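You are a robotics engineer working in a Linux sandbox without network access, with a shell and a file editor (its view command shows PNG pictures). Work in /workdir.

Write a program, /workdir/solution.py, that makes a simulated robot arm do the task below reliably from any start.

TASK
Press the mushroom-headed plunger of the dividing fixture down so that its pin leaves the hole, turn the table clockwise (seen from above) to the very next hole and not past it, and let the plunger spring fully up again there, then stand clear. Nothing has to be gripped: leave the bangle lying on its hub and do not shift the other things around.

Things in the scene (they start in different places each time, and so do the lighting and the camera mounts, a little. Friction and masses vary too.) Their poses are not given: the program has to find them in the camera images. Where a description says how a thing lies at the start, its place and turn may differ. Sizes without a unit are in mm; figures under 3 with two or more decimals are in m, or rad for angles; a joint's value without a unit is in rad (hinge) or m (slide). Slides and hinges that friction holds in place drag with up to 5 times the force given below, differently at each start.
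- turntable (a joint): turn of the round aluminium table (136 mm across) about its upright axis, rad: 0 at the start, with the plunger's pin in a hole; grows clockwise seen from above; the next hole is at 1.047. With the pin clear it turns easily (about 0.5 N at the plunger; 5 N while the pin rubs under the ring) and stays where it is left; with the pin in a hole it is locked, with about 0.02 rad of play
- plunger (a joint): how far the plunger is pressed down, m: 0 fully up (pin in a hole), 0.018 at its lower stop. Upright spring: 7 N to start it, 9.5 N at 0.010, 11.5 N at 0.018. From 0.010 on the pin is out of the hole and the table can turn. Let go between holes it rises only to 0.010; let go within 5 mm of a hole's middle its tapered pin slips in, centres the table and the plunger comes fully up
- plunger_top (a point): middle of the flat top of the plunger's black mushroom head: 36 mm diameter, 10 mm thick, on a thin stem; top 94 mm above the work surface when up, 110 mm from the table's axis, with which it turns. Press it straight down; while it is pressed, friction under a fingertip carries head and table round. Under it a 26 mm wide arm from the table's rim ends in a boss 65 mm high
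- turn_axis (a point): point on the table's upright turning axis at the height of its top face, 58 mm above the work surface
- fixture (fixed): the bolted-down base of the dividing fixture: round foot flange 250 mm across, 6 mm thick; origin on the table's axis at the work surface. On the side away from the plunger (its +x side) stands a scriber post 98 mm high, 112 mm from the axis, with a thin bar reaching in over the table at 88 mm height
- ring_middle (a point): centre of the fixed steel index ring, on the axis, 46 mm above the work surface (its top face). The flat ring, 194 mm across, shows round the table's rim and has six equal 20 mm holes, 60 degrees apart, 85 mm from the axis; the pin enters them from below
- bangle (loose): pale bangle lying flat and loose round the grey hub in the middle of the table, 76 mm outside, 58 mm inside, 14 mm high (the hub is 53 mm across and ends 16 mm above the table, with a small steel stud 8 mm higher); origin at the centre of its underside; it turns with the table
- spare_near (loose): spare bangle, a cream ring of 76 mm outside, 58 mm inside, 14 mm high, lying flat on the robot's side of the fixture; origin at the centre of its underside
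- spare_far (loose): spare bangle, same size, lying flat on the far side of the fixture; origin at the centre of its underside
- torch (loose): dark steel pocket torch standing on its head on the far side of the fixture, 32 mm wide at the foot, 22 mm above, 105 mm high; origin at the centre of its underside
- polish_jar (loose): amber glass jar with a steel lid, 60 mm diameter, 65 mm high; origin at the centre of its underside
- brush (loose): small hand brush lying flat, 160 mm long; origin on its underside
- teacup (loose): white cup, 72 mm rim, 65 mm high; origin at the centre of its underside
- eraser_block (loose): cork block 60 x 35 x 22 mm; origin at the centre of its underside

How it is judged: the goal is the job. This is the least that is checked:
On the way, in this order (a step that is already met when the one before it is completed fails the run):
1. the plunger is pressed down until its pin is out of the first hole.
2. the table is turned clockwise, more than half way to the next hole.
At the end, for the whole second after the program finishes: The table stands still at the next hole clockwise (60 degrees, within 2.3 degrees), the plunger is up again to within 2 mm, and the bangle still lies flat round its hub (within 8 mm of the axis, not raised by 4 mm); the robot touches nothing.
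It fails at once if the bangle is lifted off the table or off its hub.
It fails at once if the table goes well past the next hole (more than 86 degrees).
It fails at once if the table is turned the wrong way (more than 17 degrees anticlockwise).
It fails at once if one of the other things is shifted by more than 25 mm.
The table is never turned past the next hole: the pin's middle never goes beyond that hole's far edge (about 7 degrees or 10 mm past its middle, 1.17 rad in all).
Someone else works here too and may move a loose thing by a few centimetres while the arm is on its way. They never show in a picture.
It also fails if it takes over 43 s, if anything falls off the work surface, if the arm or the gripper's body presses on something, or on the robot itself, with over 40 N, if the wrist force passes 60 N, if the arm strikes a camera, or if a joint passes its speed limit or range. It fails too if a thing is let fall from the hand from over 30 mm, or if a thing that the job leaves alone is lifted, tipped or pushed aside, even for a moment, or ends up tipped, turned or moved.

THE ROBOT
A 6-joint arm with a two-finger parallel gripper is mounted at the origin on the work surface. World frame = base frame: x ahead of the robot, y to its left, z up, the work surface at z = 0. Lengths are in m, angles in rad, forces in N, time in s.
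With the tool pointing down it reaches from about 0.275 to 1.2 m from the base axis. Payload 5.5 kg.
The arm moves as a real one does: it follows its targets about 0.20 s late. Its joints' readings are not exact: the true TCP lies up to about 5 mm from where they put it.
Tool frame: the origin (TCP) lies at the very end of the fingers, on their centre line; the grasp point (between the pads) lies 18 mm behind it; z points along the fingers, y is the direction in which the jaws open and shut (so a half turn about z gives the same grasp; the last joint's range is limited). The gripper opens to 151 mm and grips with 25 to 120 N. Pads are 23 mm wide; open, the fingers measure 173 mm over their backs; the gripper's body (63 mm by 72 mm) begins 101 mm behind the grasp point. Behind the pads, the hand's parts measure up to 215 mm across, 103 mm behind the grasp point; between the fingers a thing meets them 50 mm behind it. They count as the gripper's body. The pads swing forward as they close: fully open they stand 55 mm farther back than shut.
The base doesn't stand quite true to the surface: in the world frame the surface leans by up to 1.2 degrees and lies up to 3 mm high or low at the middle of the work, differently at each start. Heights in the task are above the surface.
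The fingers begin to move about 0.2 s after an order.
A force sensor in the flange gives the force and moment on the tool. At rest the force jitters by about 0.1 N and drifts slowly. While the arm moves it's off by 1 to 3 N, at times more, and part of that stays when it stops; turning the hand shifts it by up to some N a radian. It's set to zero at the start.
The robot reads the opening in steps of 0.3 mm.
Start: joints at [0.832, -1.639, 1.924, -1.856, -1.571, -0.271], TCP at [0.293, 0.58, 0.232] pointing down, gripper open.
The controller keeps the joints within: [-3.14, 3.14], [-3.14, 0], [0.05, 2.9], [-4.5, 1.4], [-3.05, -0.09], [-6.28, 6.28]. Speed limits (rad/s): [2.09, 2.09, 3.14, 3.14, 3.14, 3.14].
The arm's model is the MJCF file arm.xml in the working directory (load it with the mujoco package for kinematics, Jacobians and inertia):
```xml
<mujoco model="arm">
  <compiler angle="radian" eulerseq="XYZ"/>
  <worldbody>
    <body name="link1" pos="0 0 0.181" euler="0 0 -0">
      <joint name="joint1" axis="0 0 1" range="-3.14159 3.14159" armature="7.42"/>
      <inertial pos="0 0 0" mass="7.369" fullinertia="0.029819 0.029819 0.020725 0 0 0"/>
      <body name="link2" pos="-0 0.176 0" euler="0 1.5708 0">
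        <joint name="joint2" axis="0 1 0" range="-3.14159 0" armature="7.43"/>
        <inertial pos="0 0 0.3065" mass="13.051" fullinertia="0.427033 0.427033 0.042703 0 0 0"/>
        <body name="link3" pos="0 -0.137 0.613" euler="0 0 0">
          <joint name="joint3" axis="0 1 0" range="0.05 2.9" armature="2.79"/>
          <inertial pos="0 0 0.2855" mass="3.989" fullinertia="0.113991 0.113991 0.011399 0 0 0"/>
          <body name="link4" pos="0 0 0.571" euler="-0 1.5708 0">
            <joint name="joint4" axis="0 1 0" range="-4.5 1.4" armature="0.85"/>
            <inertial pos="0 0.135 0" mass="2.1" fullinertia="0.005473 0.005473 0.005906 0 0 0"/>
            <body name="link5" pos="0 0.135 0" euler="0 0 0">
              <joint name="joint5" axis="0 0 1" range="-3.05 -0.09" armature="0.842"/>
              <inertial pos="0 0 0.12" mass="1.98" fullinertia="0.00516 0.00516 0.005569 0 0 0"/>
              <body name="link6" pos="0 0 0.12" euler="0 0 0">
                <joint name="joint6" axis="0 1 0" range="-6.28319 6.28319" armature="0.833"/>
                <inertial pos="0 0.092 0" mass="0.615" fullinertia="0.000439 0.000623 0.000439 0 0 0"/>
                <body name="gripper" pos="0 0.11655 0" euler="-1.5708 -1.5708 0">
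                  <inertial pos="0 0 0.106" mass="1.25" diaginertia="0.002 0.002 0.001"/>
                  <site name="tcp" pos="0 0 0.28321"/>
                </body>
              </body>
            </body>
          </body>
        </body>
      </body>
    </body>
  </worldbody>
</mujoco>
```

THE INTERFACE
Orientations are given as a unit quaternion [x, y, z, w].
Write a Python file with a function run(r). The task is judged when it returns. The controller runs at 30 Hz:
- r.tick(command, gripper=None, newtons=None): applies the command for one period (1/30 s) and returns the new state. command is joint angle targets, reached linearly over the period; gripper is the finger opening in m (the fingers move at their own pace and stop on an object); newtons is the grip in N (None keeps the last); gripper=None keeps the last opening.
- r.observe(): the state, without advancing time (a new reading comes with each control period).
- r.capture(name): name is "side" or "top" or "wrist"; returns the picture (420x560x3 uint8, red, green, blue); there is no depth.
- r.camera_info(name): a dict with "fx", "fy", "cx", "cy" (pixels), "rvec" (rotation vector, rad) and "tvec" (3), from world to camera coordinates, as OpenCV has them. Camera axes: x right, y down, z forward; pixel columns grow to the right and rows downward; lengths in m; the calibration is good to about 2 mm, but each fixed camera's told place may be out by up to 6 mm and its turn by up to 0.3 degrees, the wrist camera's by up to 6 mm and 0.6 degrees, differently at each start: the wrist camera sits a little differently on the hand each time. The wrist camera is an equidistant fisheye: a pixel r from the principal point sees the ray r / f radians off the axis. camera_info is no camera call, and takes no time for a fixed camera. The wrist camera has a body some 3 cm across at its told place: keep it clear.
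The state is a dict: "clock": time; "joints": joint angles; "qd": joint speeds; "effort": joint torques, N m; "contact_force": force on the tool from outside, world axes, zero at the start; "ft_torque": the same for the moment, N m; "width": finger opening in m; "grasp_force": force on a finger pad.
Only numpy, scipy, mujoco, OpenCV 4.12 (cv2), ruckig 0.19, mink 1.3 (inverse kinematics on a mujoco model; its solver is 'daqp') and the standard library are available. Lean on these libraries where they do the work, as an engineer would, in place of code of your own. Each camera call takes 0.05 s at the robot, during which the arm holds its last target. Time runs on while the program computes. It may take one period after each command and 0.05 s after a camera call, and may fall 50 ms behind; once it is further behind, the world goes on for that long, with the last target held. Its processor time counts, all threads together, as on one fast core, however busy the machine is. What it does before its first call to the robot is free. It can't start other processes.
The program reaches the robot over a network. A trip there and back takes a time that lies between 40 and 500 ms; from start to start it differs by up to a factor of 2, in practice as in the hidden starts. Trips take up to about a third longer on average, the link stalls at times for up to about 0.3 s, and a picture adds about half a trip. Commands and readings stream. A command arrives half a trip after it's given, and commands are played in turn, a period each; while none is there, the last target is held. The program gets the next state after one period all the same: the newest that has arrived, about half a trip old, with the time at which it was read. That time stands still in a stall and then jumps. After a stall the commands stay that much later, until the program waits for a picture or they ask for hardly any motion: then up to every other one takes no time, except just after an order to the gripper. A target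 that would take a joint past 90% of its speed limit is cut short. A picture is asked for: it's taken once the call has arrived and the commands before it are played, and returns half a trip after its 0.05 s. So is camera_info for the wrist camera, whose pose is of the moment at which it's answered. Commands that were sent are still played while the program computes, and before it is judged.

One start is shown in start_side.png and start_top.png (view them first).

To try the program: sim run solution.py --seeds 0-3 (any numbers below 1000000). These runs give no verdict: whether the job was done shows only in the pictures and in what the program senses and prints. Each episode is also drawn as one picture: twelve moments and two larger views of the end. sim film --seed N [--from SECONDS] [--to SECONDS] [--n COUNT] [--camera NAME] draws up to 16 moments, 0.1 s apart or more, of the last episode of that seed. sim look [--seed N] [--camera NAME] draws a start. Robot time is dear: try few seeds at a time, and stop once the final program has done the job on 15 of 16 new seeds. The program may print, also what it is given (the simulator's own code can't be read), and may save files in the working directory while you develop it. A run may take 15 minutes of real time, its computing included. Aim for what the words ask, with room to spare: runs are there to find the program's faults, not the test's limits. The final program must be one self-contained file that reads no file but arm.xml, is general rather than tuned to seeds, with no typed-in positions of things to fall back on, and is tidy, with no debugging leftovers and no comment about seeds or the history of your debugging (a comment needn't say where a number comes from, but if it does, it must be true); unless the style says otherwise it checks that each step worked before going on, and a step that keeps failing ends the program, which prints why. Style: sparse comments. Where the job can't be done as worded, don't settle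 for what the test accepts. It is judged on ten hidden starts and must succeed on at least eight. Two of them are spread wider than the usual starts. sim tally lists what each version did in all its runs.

View /workdir/start_side.png

View /workdir/start_top.png

```bash
cd /workdir; ls -la; cat arm.xml; sim --help; sim run --help; sim look --help; sim film --help; nproc
```

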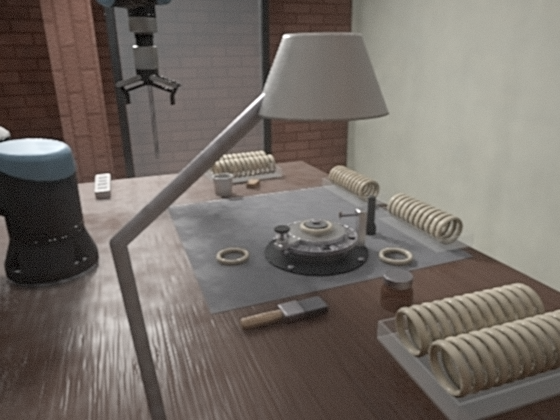

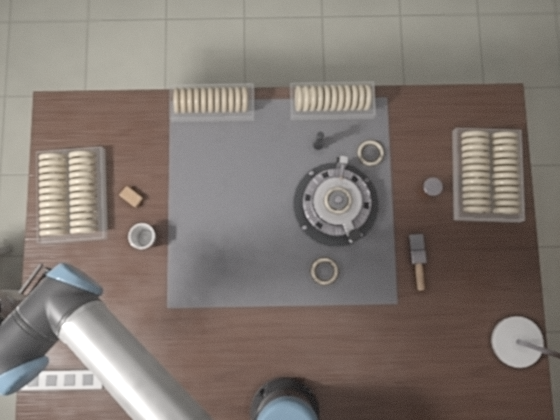

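```text
total 636
drwxr-xr-x  3 agent agent   4096 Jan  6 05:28 .
drwxr-xr-x 23 root  root    4096 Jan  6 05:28 ..
-rw-r--r--  1 agent agent   1917 Jan  1  1970 arm.xml
drwxr-xr-x  2 agent agent   4096 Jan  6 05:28 pics
-rw-r--r--  1 agent agent 334897 Jan  1  1970 start_side.png
-rw-r--r--  1 agent agent 297026 Jan  1  1970 start_top.png
<mujoco model="arm">
  <compiler angle="radian" eulerseq="XYZ"/>
  <worldbody>
    <body name="link1" pos="0 0 0.181" euler="0 0 -0">
      <joint name="joint1" axis="0 0 1" range="-3.14159 3.14159" armature="7.42"/>
      <inertial pos="0 0 0" mass="7.369" fullinertia="0.029819 0.029819 0.020725 0 0 0"/>
      <body name="link2" pos="-0 0.176 0" euler="0 1.5708 0">
        <joint name="joint2" axis="0 1 0" range="-3.14159 0" armature="7.43"/>
        <inertial pos="0 0 0.3065" mass="13.051" fullinertia="0.427033 0.427033 0.042703 0 0 0"/>
        <body name="link3" pos="0 -0.137 0.613" euler="0 0 0">
          <joint name="joint3" axis="0 1 0" range="0.05 2.9" armature="2.79"/>
          <inertial pos="0 0 0.2855" mass="3.989" fullinertia="0.113991 0.113991 0.011399 0 0 0"/>
          <body name="link4" pos="0 0 0.571" euler="-0 1.5708 0">
            <joint name="joint4" axis="0 1 0" range="-4.5 1.4" armature="0.85"/>
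            <inertial pos="0 0.135 0" mass="2.1" fullinertia="0.005473 0.005473 0.005906 0 0 0"/>
            <body name="link5" pos="0 0.135 0" euler="0 0 0">
              <joint name="joint5" axis="0 0 1" range="-3.05 -0.09" armature="0.842"/>
              <inertial pos="0 0 0.12" mass="1.98" fullinertia="0.00516 0.00516 0.005569 0 0 0"/>
              <body name="link6" pos="0 0 0.12" euler="0 0 0">
                <joint name="joint6" axis="0 1 0" range="-6.28319 6.28319" armature="0.833"/>
                <inertial pos="0 0.092 0" mass="0.615" fullinertia="0.000439 0.000623 0.000439 0 0 0"/>
                <body name="gripper" pos="0 0.11655 0" euler="-1.5708 -1.5708 0">
                  <inertial pos="0 0 0.106" mass="1.25" diaginertia="0.002 0.002 0.001"/>
                  <site name="tcp" pos="0 0 0.28321"/>
                </body>
              </body>
            </body>
          </body>
        </body>
      </body>
    </body>
  </worldbody>
</mujoco>usage: sim [-h] {run,look,film,tally} ...

positional arguments:
  {run,look,film,tally}

options:
  -h, --help            show this help message and exit
usage: sim run [-h] [--seeds SEEDS] [--film] program

positional arguments:
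  program

options:
  -h, --help     show this help message and exit
  --seeds SEEDS
  --film
usage: sim look [-h] [--seed SEED] [--camera CAMERA]

options:
  -h, --help       show this help message and exit
  --seed SEED
  --camera CAMERA
usage: sim film [-h] [--seed SEED] [--from START] [--to STOP] [--n N]
                [--camera CAMERA]

options:
  -h, --help       show this help message and exit
  --seed SEED
  --from START
  --to STOP
  --n N
  --camera CAMERA
4
```

```bash
cd /workdir; for s in 1 2 3 4 5 6; do sim look --seed $s --camera top; done; sim look --seed 1 --camera wrist; sim look --seed 1; ls pics; sim tally
```

```text
picture: /workdir/pics/look_1.png
picture: /workdir/pics/look_2.png
picture: /workdir/pics/look_3.png
picture: /workdir/pics/look_4.png
picture: /workdir/pics/look_5.png
picture: /workdir/pics/look_6.png
picture: /workdir/pics/look_7.png
picture: /workdir/pics/look_8.png
look_1.png
look_2.png
look_3.png
look_4.png
look_5.png
look_6.png
look_7.png
look_8.png
no runs yet
```

```bash
cd /workdir; python -c "
import cv2,numpy as np
im=[cv2.imread(f'pics/look_{i}.png') for i in range(1,9)]
print([i.shape for i in im])
cv2.imwrite('m.png',np.vstack([np.hstack(im[:3]),np.hstack(im[3:6])]))
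"
```

View /workdir/m.png

View /workdir/pics/look_7.png

```text
[(420, 560, 3), (420, 560, 3), (420, 560, 3), (420, 560, 3), (420, 560, 3), (420, 560, 3), (420, 560, 3), (420, 560, 3)]
```

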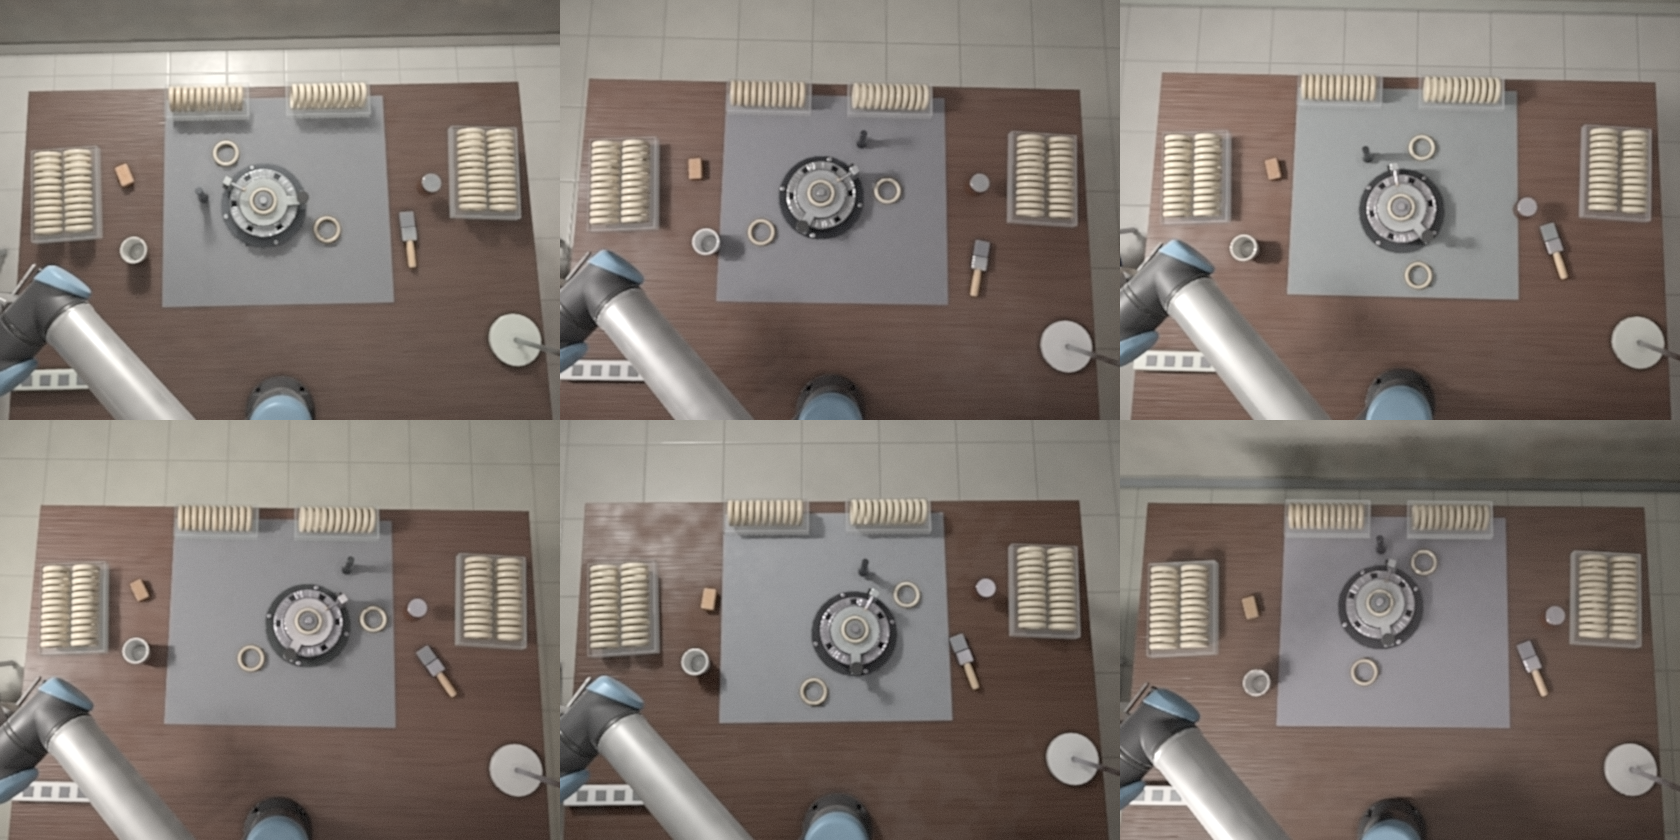

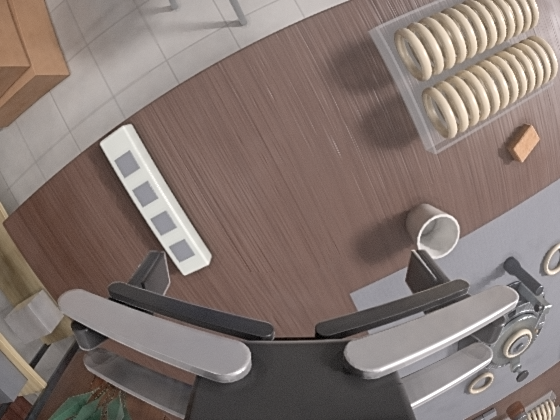

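```bash
cd /workdir; mkdir -p d; cat > probe0.py <<'E'
import numpy as np, pickle, time
def run(r):
    s=r.observe(); print(s)
    D={}
    for n in ('top','side','wrist'):
        D[n]=(r.capture(n),r.camera_info(n)); print(n,D[n][1],r.observe()['clock'])
    q=np.array(s['joints']); D['q']=q
    for i in range(60):
        s=r.tick(q,gripper=0.0)
        if i%6==0: print(s['clock'],s['width'],s['contact_force'])
    D['closed']=(r.capture('wrist'),r.camera_info('wrist'))
    pickle.dump(D,open('d/p0.pkl','wb'))
E
sim run probe0.py --seeds 1; python -c "
import pickle,cv2,numpy as np,mujoco
from scipy.spatial.transform import Rotation as Ro
D=pickle.load(open('d/p0.pkl','rb'))
cv2.imwrite('m.png',cv2.resize(D['closed'][0][...,::-1],None,fx=2,fy=2,interpolation=cv2.INTER_CUBIC))
m=mujoco.MjModel.from_xml_path('arm.xml');d=mujoco.MjData(m);d.qpos[:]=D['q'];mujoco.mj_kinematics(m,d)
p=d.site_xpos[0];R=d.site_xmat[0].reshape(3,3);print(p,R)
np.set_printoptions(precision=4,suppress=True)
for n in ('top','side','wrist'):
  c=D[n][1];Rc=Ro.from_rotvec(c['rvec']).as_matrix().T;pc=-Rc@c['tvec'];print(n,pc,Rc)
print(R.T@(pc-p),R.T@Rc)
"
```

View /workdir/m.png

```text
seed 1: ran (4.23 s)
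  peaks (forces smoothed over 0.04 s; joint_speed as a share of its limit): {'wrist_N': 0.24, 'joint_speed': 0.0}
  printed:
    {'clock': 0.0, 'joints': array([ 0.83200387, -1.63868975,  1.92420405, -1.856315  , -1.57079283,
           -0.27098909]), 'qd': array([-2.14711757e-04,  9.70064799e-05, -1.20994052e-03,  2.63753570e-04,
           -1.16976860e-04,  8.15459159e-04]), 'effort': array([-8.61685369e-01, -3.93695771e+01, -4.72893036e+01, -4.58643481e+00,
            1.37197820e-03,  3.19839437e-02]), 'contact_force': array([0., 0., 0.]), 'ft_torque': array([0.01261403, 0.00840887, 0.0047531 ]), 'grasp_force': 0.0, 'width': 0.15069600000000002}
    top {'fx': 563.08716772044, 'fy': 563.08716772044, 'cx': 277.913221189931, 'cy': 208.6295530791237, 'rvec': array([ 2.11657874, -2.15994582,  0.16617601]), 'tvec': array([0.01664567, 0.5546598 , 1.55965387])} 0.125
    side {'fx': 427.064857710372, 'fy': 427.064857710372, 'cx': 281.98381084897767, 'cy': 202.50639174573507, 'rvec': array([ 1.87404513, -0.35680257,  0.19542687]), 'tvec': array([-0.51646029,  0.1570801 ,  1.00049518])} 0.3083
    wrist {'fx': 325.19226210127806, 'fy': 325.19226210127806, 'cx': 278.3211537545575, 'cy': 211.11790315600214, 'rvec': array([-2.69963635,  0.64344689,  0.12173875]), 'tvec': array([0.0100425 , 0.53114856, 0.69766487])} 0.6
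    0.6333 0.15069600000000002 [-0.09786995  0.23060149 -0.12876916]
    0.8333 0.15069600000000002 [-0.05007865  0.14958869  0.16779069]
    1.0417 0.133224 [-0.10646259 -0.1857619  -0.04363733]
    1.2333 0.099918 [-0.24412714 -0.03592781 -0.13134169]
    1.4417 0.06306300000000001 [-0.0664512   0.10399224  0.00795465]
    1.6333 0.032487 [-0.01575442  0.46041299  0.06053412]
    1.8333 0.001092 [-0.0855481  -0.12962879 -0.12044617]
    2.0333 0.0 [0.16742979 0.05986441 0.14673496]
    2.2333 -0.0 [ 0.03729802 -0.08846188  0.06427592]
    2.4333 -0.0 [-0.25883109  0.05378006  0.01403586]
seed 1 drawn, picture: /workdir/pics/film_1_1.png
1 run
[0.29311111 0.58018227 0.23200281] [[ 4.50923464e-01  8.92562619e-01 -1.30221112e-06]
 [ 8.92562619e-01 -4.50923464e-01 -1.49804314e-06]
 [-1.92429486e-06 -4.86802163e-07 -1.00000000e+00]]
top [0.3035 0.0042 1.6274] [[-0.02   -0.9874  0.1568]
 [-0.9998  0.0203  0.0007]
 [-0.0039 -0.1568 -0.9876]]
side [ 0.2    -1.0233  0.4531] [[ 0.9397 -0.1478  0.3084]
 [-0.3395 -0.2936  0.8936]
 [-0.0415 -0.9444 -0.3261]]
wrist [0.329  0.6733 0.4554] [[ 0.8925 -0.4199 -0.1648]
 [-0.4511 -0.8308 -0.326 ]
 [-0.      0.3653 -0.9309]]
[ 0.0993 -0.0099 -0.2234] [[-0.0002 -0.9309 -0.3653]
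 [ 1.     -0.0001 -0.0001]
 [ 0.     -0.3653  0.9309]]
```

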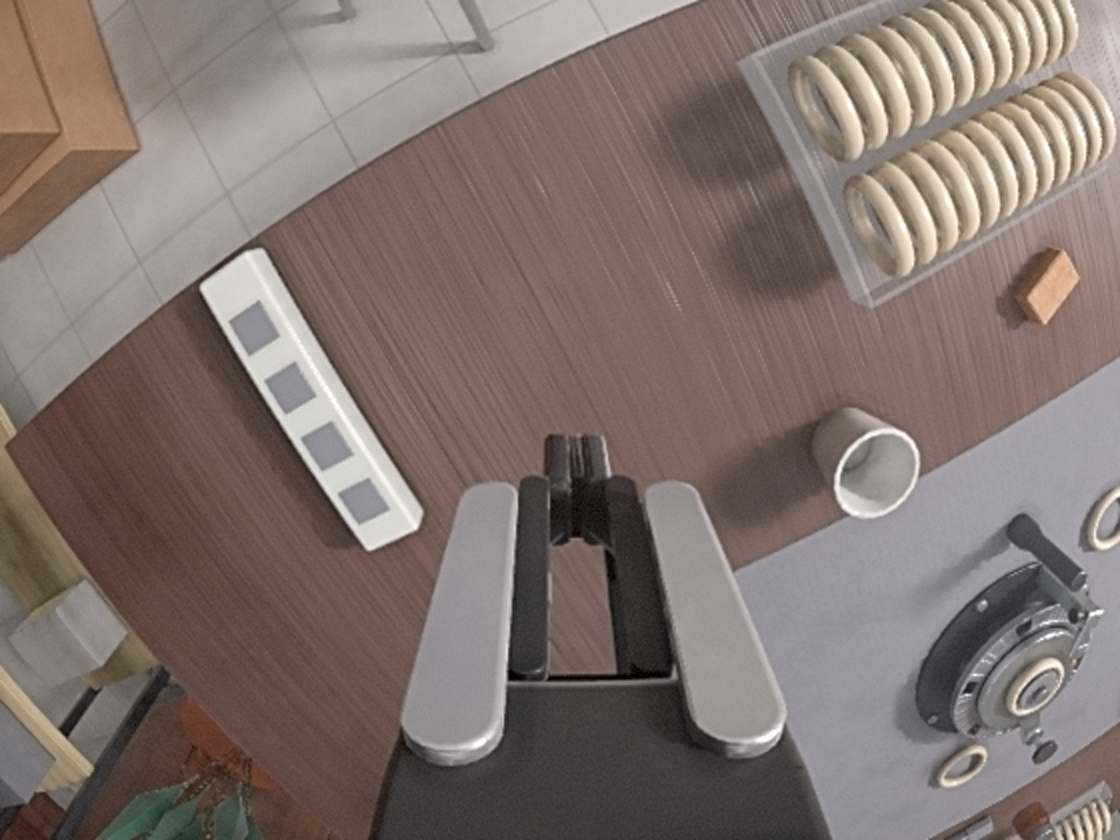

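```bash
cd /workdir; cat > base.py <<'E'
import cv2
import mink
import mujoco
import numpy as np
from ruckig import InputParameter, Ruckig, Trajectory
from scipy import ndimage, optimize
from scipy.spatial.transform import Rotation

cv2.setNumThreads(1)
DT = 1 / 30

def unit(a):
    a = np.asarray(a, float)
    return np.stack([np.cos(a), np.sin(a), np.zeros_like(a)], -1)

class View:
    def __init__(self, image, info, fisheye):
        self.rgb = image
        self.grey = cv2.cvtColor(image, cv2.COLOR_RGB2GRAY).astype(np.float32)
        self.R = Rotation.from_rotvec(info["rvec"]).as_matrix()
        self.t = np.asarray(info["tvec"], float)
        self.f = np.array([info["fx"], info["fy"]])
        self.c = np.array([info["cx"], info["cy"]])
        self.fisheye = fisheye
        self.eye = -self.R.T @ self.t

    def project(self, points):
        p = points @ self.R.T + self.t
        if self.fisheye:
            rho = np.maximum(np.hypot(p[..., 0], p[..., 1]), 1e-9)
            scale = np.arctan2(rho, p[..., 2]) / rho
        else:
            scale = 1 / p[..., 2]
        return p[..., :2] * scale[..., None] * self.f + self.c

    def sample(self, points):
        uv = self.project(points)
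        return ndimage.map_coordinates(self.grey, [uv[..., 1], uv[..., 0]], order=1, mode="nearest")

def find_fixture(view):
    step = 0.003
    x, y = np.meshgrid(np.arange(0.15, 1.15, step), np.arange(-0.6, 0.6, step), indexing="ij")
    plan = np.log(view.sample(np.stack([x, y, np.full_like(x, 0.006)], -1)) + 10)
    k = np.arange(-48, 49) * step
    rho = np.hypot(*np.meshgrid(k, k))
    def band(a, b):
        m = ((rho >= a) & (rho < b)).astype(np.float32)
        return cv2.filter2D(plan, -1, m / m.sum())
    flange = band(0.108, 0.122)
    score = np.minimum(band(0.128, 0.142) - flange, band(0.0, 0.09) - flange)
    i = np.unravel_index(score.argmax(), score.shape)
    return np.array([x[i], y[i], 0.0]), score[i]

def down(yaw):
    return np.column_stack([unit(yaw), unit(yaw - np.pi / 2), [0, 0, -1]])

class Arm:
    def __init__(self, model, r):
        self.r = r
        self.config = mink.Configuration(model)
        self.task = mink.FrameTask("tcp", "site", 1.0, 1.0)
        self.state = r.observe()
        self.q = np.array(self.state["joints"])
        self.config.update(self.q)
        T = self.config.get_transform_frame_to_world("tcp", "site")
        R = T.rotation().as_matrix()
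        self.pose = np.append(T.translation(), np.arctan2(R[1, 0], R[0, 0]))

    def step(self, pose):
        self.task.set_target(mink.SE3.from_rotation_and_translation(mink.SO3.from_matrix(down(pose[3])), pose[:3]))
        for _ in range(2):
            self.config.integrate_inplace(mink.solve_ik(self.config, [self.task], DT, "daqp", 1e-9), DT)
        self.pose = np.array(pose)
        self.state = self.r.tick(self.config.q, gripper=0.0)

    def move(self, goal, v=0.35):
        inp = InputParameter(4)
        inp.current_position = self.pose.tolist()
        inp.target_position = list(goal)
        inp.max_velocity = [v, v, v, 1.2]
        inp.max_acceleration = [0.7, 0.7, 0.7, 2.5]
        inp.max_jerk = [4, 4, 4, 15]
        tr = Trajectory(4)
        Ruckig(4).calculate(inp, tr)
        for t in np.arange(DT, tr.duration + DT, DT):
            self.step(np.array(tr.at_time(min(t, tr.duration))[0]))
    def hold(self, s):
        for _ in range(round(s / DT)):
            self.step(self.pose)
E
cat > t0.py <<'E'
from base import *
import pickle
D=pickle.load(open('d/p0.pkl','rb'))
for i in range(1,7):
    print(find_fixture(View(cv2.imread(f'pics/look_{i}.png')[...,::-1].copy(),D['top'][1],False)))
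E
python t0.py
(cat base.py; cat <<'E'
import pickle
def run(r):
    a=Arm(mujoco.MjModel.from_xml_path('arm.xml'),r)
    D={'top':(r.capture('top'),r.camera_info('top')),'side':(r.capture('side'),r.camera_info('side')),'w':[]}
    c,s=find_fixture(View(*D['top'],False)); print(c,s); D['c']=c
    for yaw,back,z in [(0,.13,.19),(-.8,.15,.135),(0,.15,.135),(.8,.15,.135)]:
        p=c-back*unit(yaw)
        a.move([p[0],p[1],z,yaw]); a.hold(.5)
        D['w'].append((r.capture('wrist'),r.camera_info('wrist'),a.pose,a.state))
        print(a.state['clock'],a.state['contact_force'],a.state['joints']-a.config.q)
    pickle.dump(D,open('d/v_%d_%d.pkl'%(c[0]*1000,c[1]*1000),'wb'))
E
) > probe1.py
```

```text
(array([0.573, 0.045, 0.   ]), np.float32(0.30422354))
(array([0.597, 0.054, 0.   ]), np.float32(0.60279083))
(array([ 0.558, -0.006,  0.   ]), np.float32(0.59470844))
(array([ 0.57 , -0.081,  0.   ]), np.float32(0.48796797))
(array([ 0.549, -0.042,  0.   ]), np.float32(0.6591182))
(array([0.63 , 0.057, 0.   ]), np.float32(0.47539377))
```

```bash
cd /workdir; sim run probe1.py --seeds 1-3; ls d; python -c "
import pickle,cv2,numpy as np,glob
rows=[]
for f in sorted(glob.glob('d/v_*')):
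  D=pickle.load(open(f,'rb')); rows.append(np.hstack([w[0][...,::-1] for w in D['w']]))
cv2.imwrite('m.png',np.vstack(rows))
cv2.imwrite('m2.png',cv2.resize(D['w'][2][0][...,::-1],None,fx=2.5,fy=2.5,interpolation=cv2.INTER_CUBIC))
"
```

View /workdir/m.png

View /workdir/m2.png

```text
seed 1: ran (11.04 s)
  peaks (forces smoothed over 0.04 s; joint_speed as a share of its limit): {'wrist_N': 1.3, 'joint_speed': 0.44}
  printed:
    [0.573 0.045 0.   ] 0.30497837
    3.0667 [-5.57313848 -0.28104101  0.27438021] [ 2.04945413e-04 -1.75424133e-04 -3.18476266e-06  1.37579331e-04
     -9.38874800e-06 -1.81050303e-04]
    5.1833 [-7.64025115  2.61365625  0.57828082] [-2.26416183e-04 -1.81513251e-04  1.18281649e-05  2.39135124e-04
      1.02447375e-05 -7.80343825e-04]
    7.3083 [-5.08993234 -0.17537702  0.42612553] [ 2.79543301e-04  1.81768082e-04 -9.05045250e-05 -1.10118577e-04
      2.98196242e-06  8.49618504e-04]
    9.4167 [-1.41551985 -0.10122793  0.05850255] [ 1.31177622e-04 -1.57394660e-04  1.10349995e-04  9.73742722e-05
     -3.04940050e-06  6.92810280e-04]
seed 2: ran (11.38 s)
  peaks (forces smoothed over 0.04 s; joint_speed as a share of its limit): {'wrist_N': 1.32, 'joint_speed': 0.44}
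  printed:
    [0.606 0.039 0.   ] 0.60617065
    3.1667 [-1.29940618 -0.94390272 -0.06127841] [ 2.45362151e-04 -2.63562805e-04  3.48859481e-05  2.24365043e-04
      4.32626154e-06 -3.18538334e-04]
    5.3333 [-3.0163151  -0.78399172 -0.04887713] [-4.38076957e-04 -4.46562868e-04  7.56435146e-05  4.89216421e-04
      3.63676539e-05 -1.41164564e-03]
    7.4833 [-1.55777578 -0.7010121  -0.1880315 ] [ 3.93268447e-04  2.31960775e-04 -1.70512432e-04 -1.00041037e-04
      8.71888508e-06  1.14987877e-03]
    9.6167 [-0.56760065 -0.59959288 -0.06322908] [ 2.39115844e-04 -3.32408970e-04  2.19210950e-04  1.04254890e-04
      7.33150079e-07  1.40895768e-03]
seed 3: ran (10.95 s)
  peaks (forces smoothed over 0.04 s; joint_speed as a share of its limit): {'wrist_N': 1.32, 'joint_speed': 0.45}
  printed:
    [0.54  0.003 0.   ] 0.5975218
    3.1167 [ 0.54067674 -1.19706806 -0.49210671] [ 2.01777179e-04 -1.13249006e-04  8.00268889e-06  1.68737103e-04
      2.50505680e-05 -1.86817092e-04]
    5.1917 [-0.19653208 -2.61512029 -0.29280459] [-2.10579768e-04 -1.26379866e-04 -1.42575900e-05  2.00349438e-04
     -1.21786761e-05 -6.94614766e-04]
    7.275 [ 0.28186866 -1.42515096 -0.50845046] [ 2.91103500e-04  1.77473207e-04 -5.00074064e-05 -9.66737336e-05
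     -2.03670563e-05  7.70298812e-04]
    9.3583 [-0.14603003 -0.43618824 -0.26145097] [ 5.18015377e-05 -1.40137241e-04  9.06758777e-05  5.83862278e-05
      5.97339352e-06  5.39819910e-04]
seed 1 drawn, picture: /workdir/pics/film_4_1.png
seed 2 drawn, picture: /workdir/pics/film_4_2.png
seed 3 drawn, picture: /workdir/pics/film_4_3.png
3 run
p0.pkl
v_540_3.pkl
v_573_45.pkl
v_606_39.pkl
```

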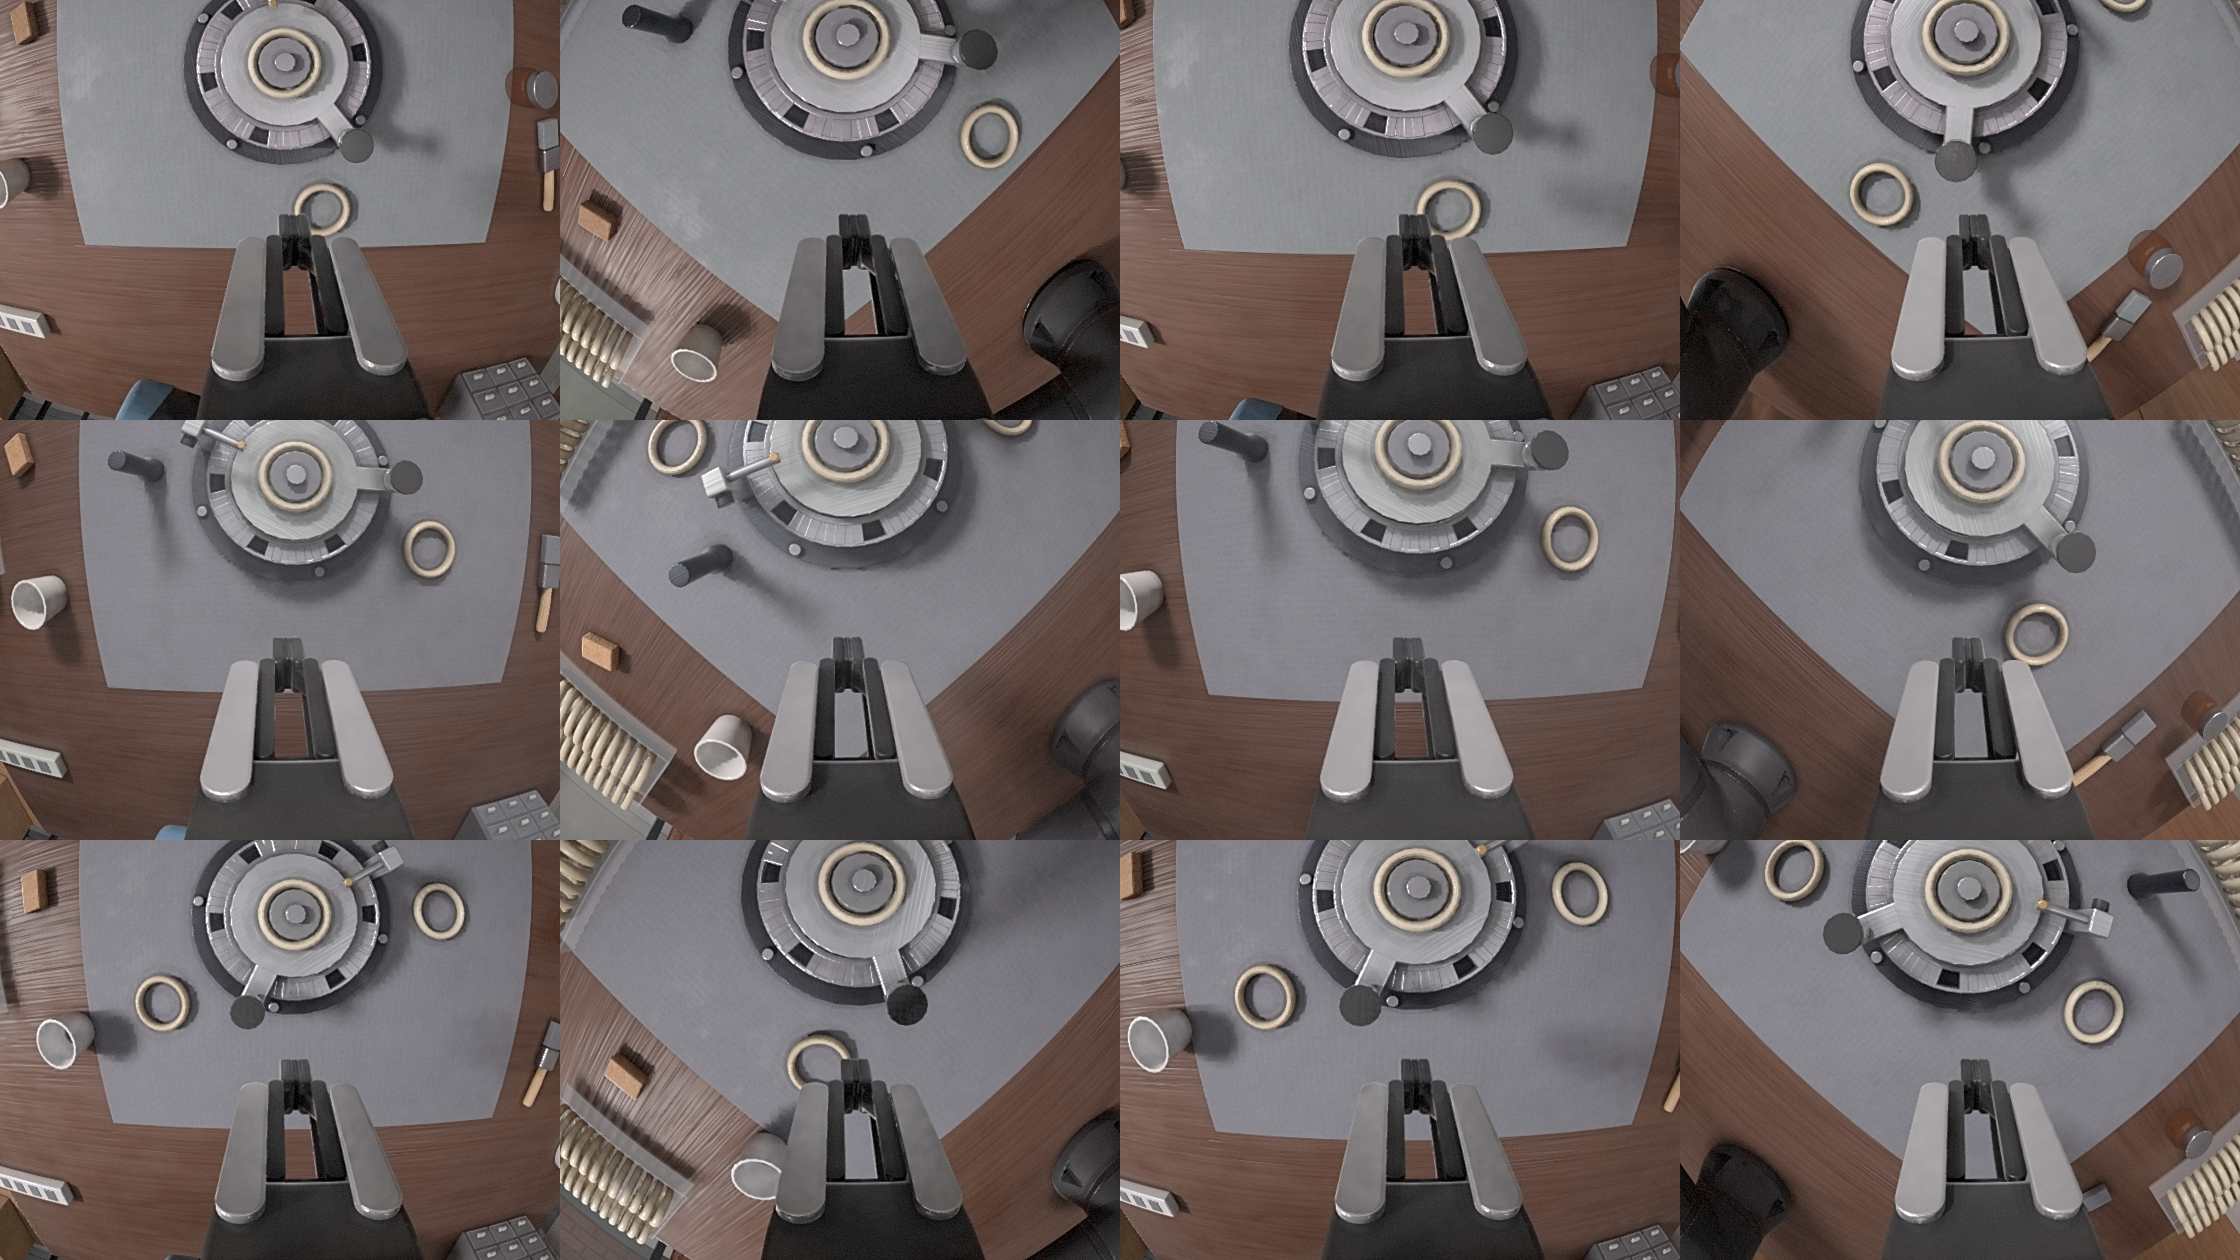

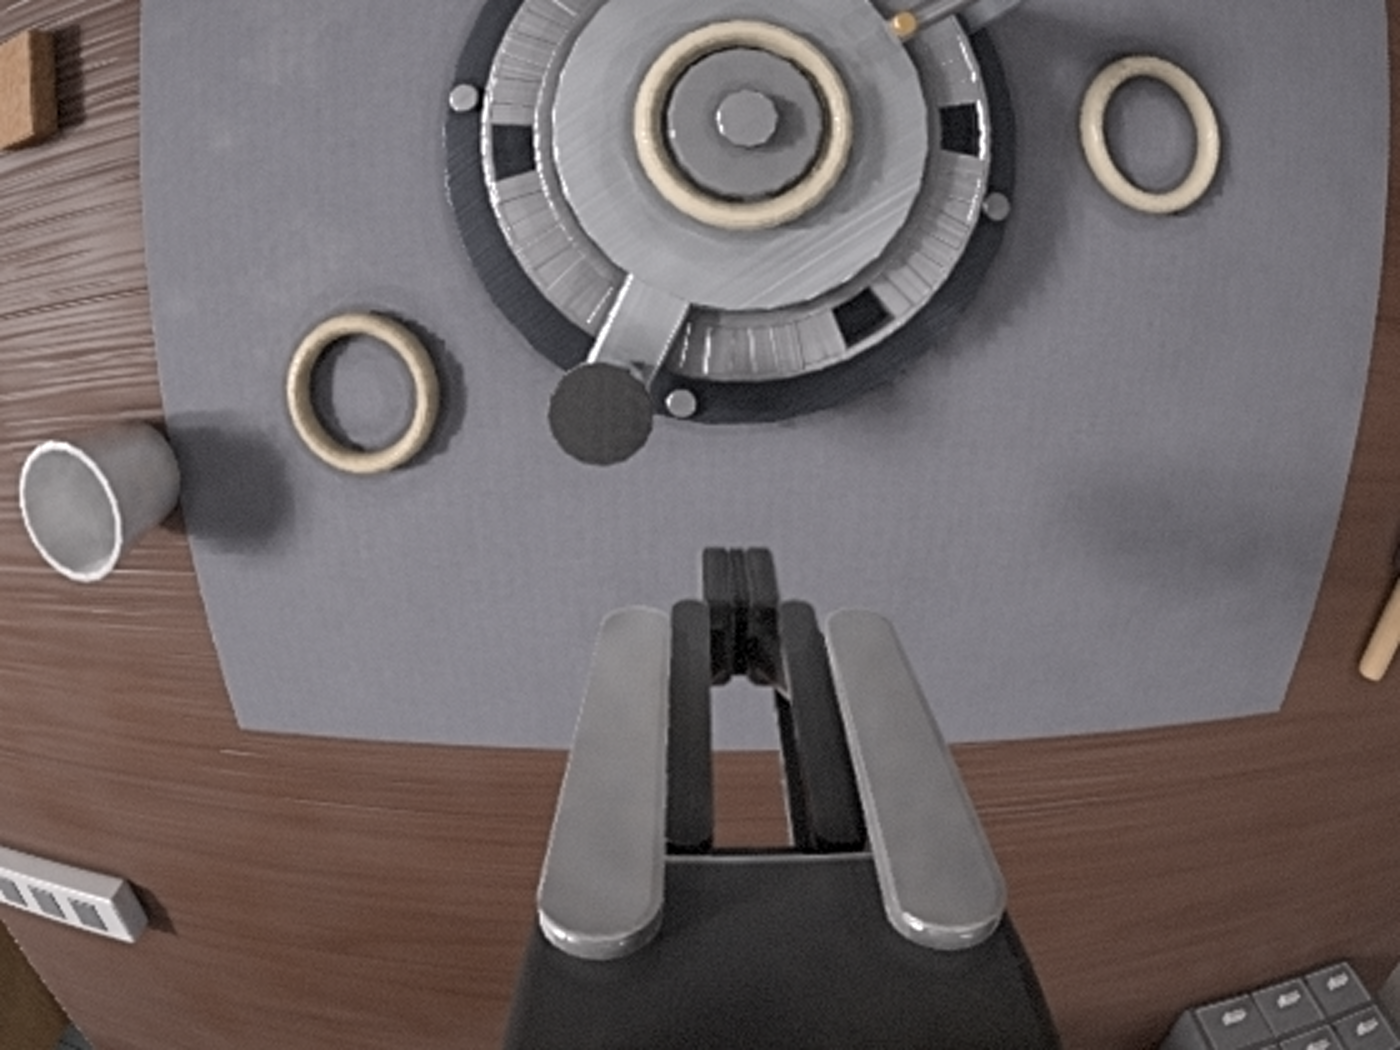

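```bash
cd /workdir; cat > vis.py <<'E'
from base import *
from dataclasses import dataclass

UP = np.array([0.0, 0.0, 1.0])
PITCH = np.pi / 3
HEAD_ORBIT, HEAD_RADIUS, HEAD_Z = 0.110, 0.018, 0.094
HOLE_ORBIT, HOLE_HALF, RING_RADIUS, RING_Z = 0.085, 0.010, 0.097, 0.046
TABLE_RADIUS, TABLE_Z, ARM_HALF = 0.068, 0.058, 0.013

def circle(radius, z, angles):
    return radius * unit(angles) + z * UP

def find_ring(view, guess):
    a = np.linspace(0, 2 * np.pi, 72, endpoint=False)
    k = np.arange(-0.03, 0.0301, 0.0015)
    centres = guess + np.stack(np.meshgrid(k, k, [0.0]), -1).reshape(-1, 1, 3)
    def level(radius):
        return np.log(view.sample(centres + circle(radius, RING_Z, a)) + 10)
    score = np.clip(level(RING_RADIUS - 0.003) - level(RING_RADIUS + 0.003), -0.5, 0.5).mean(1)
    return centres[score.argmax(), 0], score.max()

def find_plunger(view, centre):
    a = np.radians(np.arange(360.0))
    band = np.mean([view.sample(centre + circle(HOLE_ORBIT + d, RING_Z, a)) for d in (-0.003, 0, 0.003)], 0)
    band = ndimage.uniform_filter1d(band, 9, mode="wrap") / np.median(band)
    phase = band.reshape(6, 60).mean(0).argmin()
    holes = a[phase::60]
    spots = np.concatenate([circle(rad, HEAD_Z, a[::30]) for rad in (0.005, 0.012)])
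    heads = view.sample(centre + HEAD_ORBIT * unit(holes)[:, None] + spots)
    print(np.round(band[phase::60],2), heads.mean(1).round(), heads.std(1).round())
    return holes[band[phase::60].argmax()]
E
cat > t1.py <<'E'
from vis import *
import pickle,glob
rows=[]
for f in sorted(glob.glob('d/v_*')):
    D=pickle.load(open(f,'rb'))
    v=View(*D['w'][0][:2],True); c,s=find_ring(v,D['c']); a=find_plunger(v,c); print(c,s,np.degrees(a))
    v=View(*D['w'][3][:2],True); c,s=find_ring(v,D['c'])
    row=[]
    for z in (.046,.058,.094):
        k=np.arange(-.14,.14,.0004); X,Y=np.meshgrid(k,k)
        uv=v.project(c+X[...,None]*unit(a)+Y[...,None]*unit(a-np.pi/2)+z*UP).astype(np.float32)
        im=cv2.remap(v.rgb,uv,None,cv2.INTER_CUBIC)[...,::-1].copy()
        for rr in {.046:[.075,.095,.097],.058:[.068],.094:[]}[z]: cv2.circle(im,(350,350),round(rr/.0004),(0,0,255),1)
        if z==.094: cv2.circle(im,(350+275,350),45,(0,0,255),1)
        if z==.058:
            for s in(-1,1): cv2.line(im,(520,350+s*32),(600,350+s*32),(0,0,255),1)
        row.append(im)
    rows.append(np.hstack(row))
cv2.imwrite('m.png',np.vstack(rows))
E
python t1.py
```

View /workdir/m.png

```text
[0.32 0.42 0.47 1.39 0.2  0.16] [ 95. 136. 125.  89.  94. 101.] [33. 16. 25.  3. 12. 30.]
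[0.5385 0.0075 0.    ] 0.37098593 220.0
[0.68 0.44 0.41 0.38 1.07 0.6 ] [153. 130. 101.  76.  82. 135.] [43. 11. 23. 10.  2. 38.]
[0.5775 0.039  0.    ] 0.30922794 271.0
[0.29 0.39 1.21 0.24 0.23 0.15] [ 94. 127.  72. 102.  85.  60.] [32. 17.  3. 18. 19. 22.]
[0.5925 0.033  0.    ] 0.41156837 155.0
```

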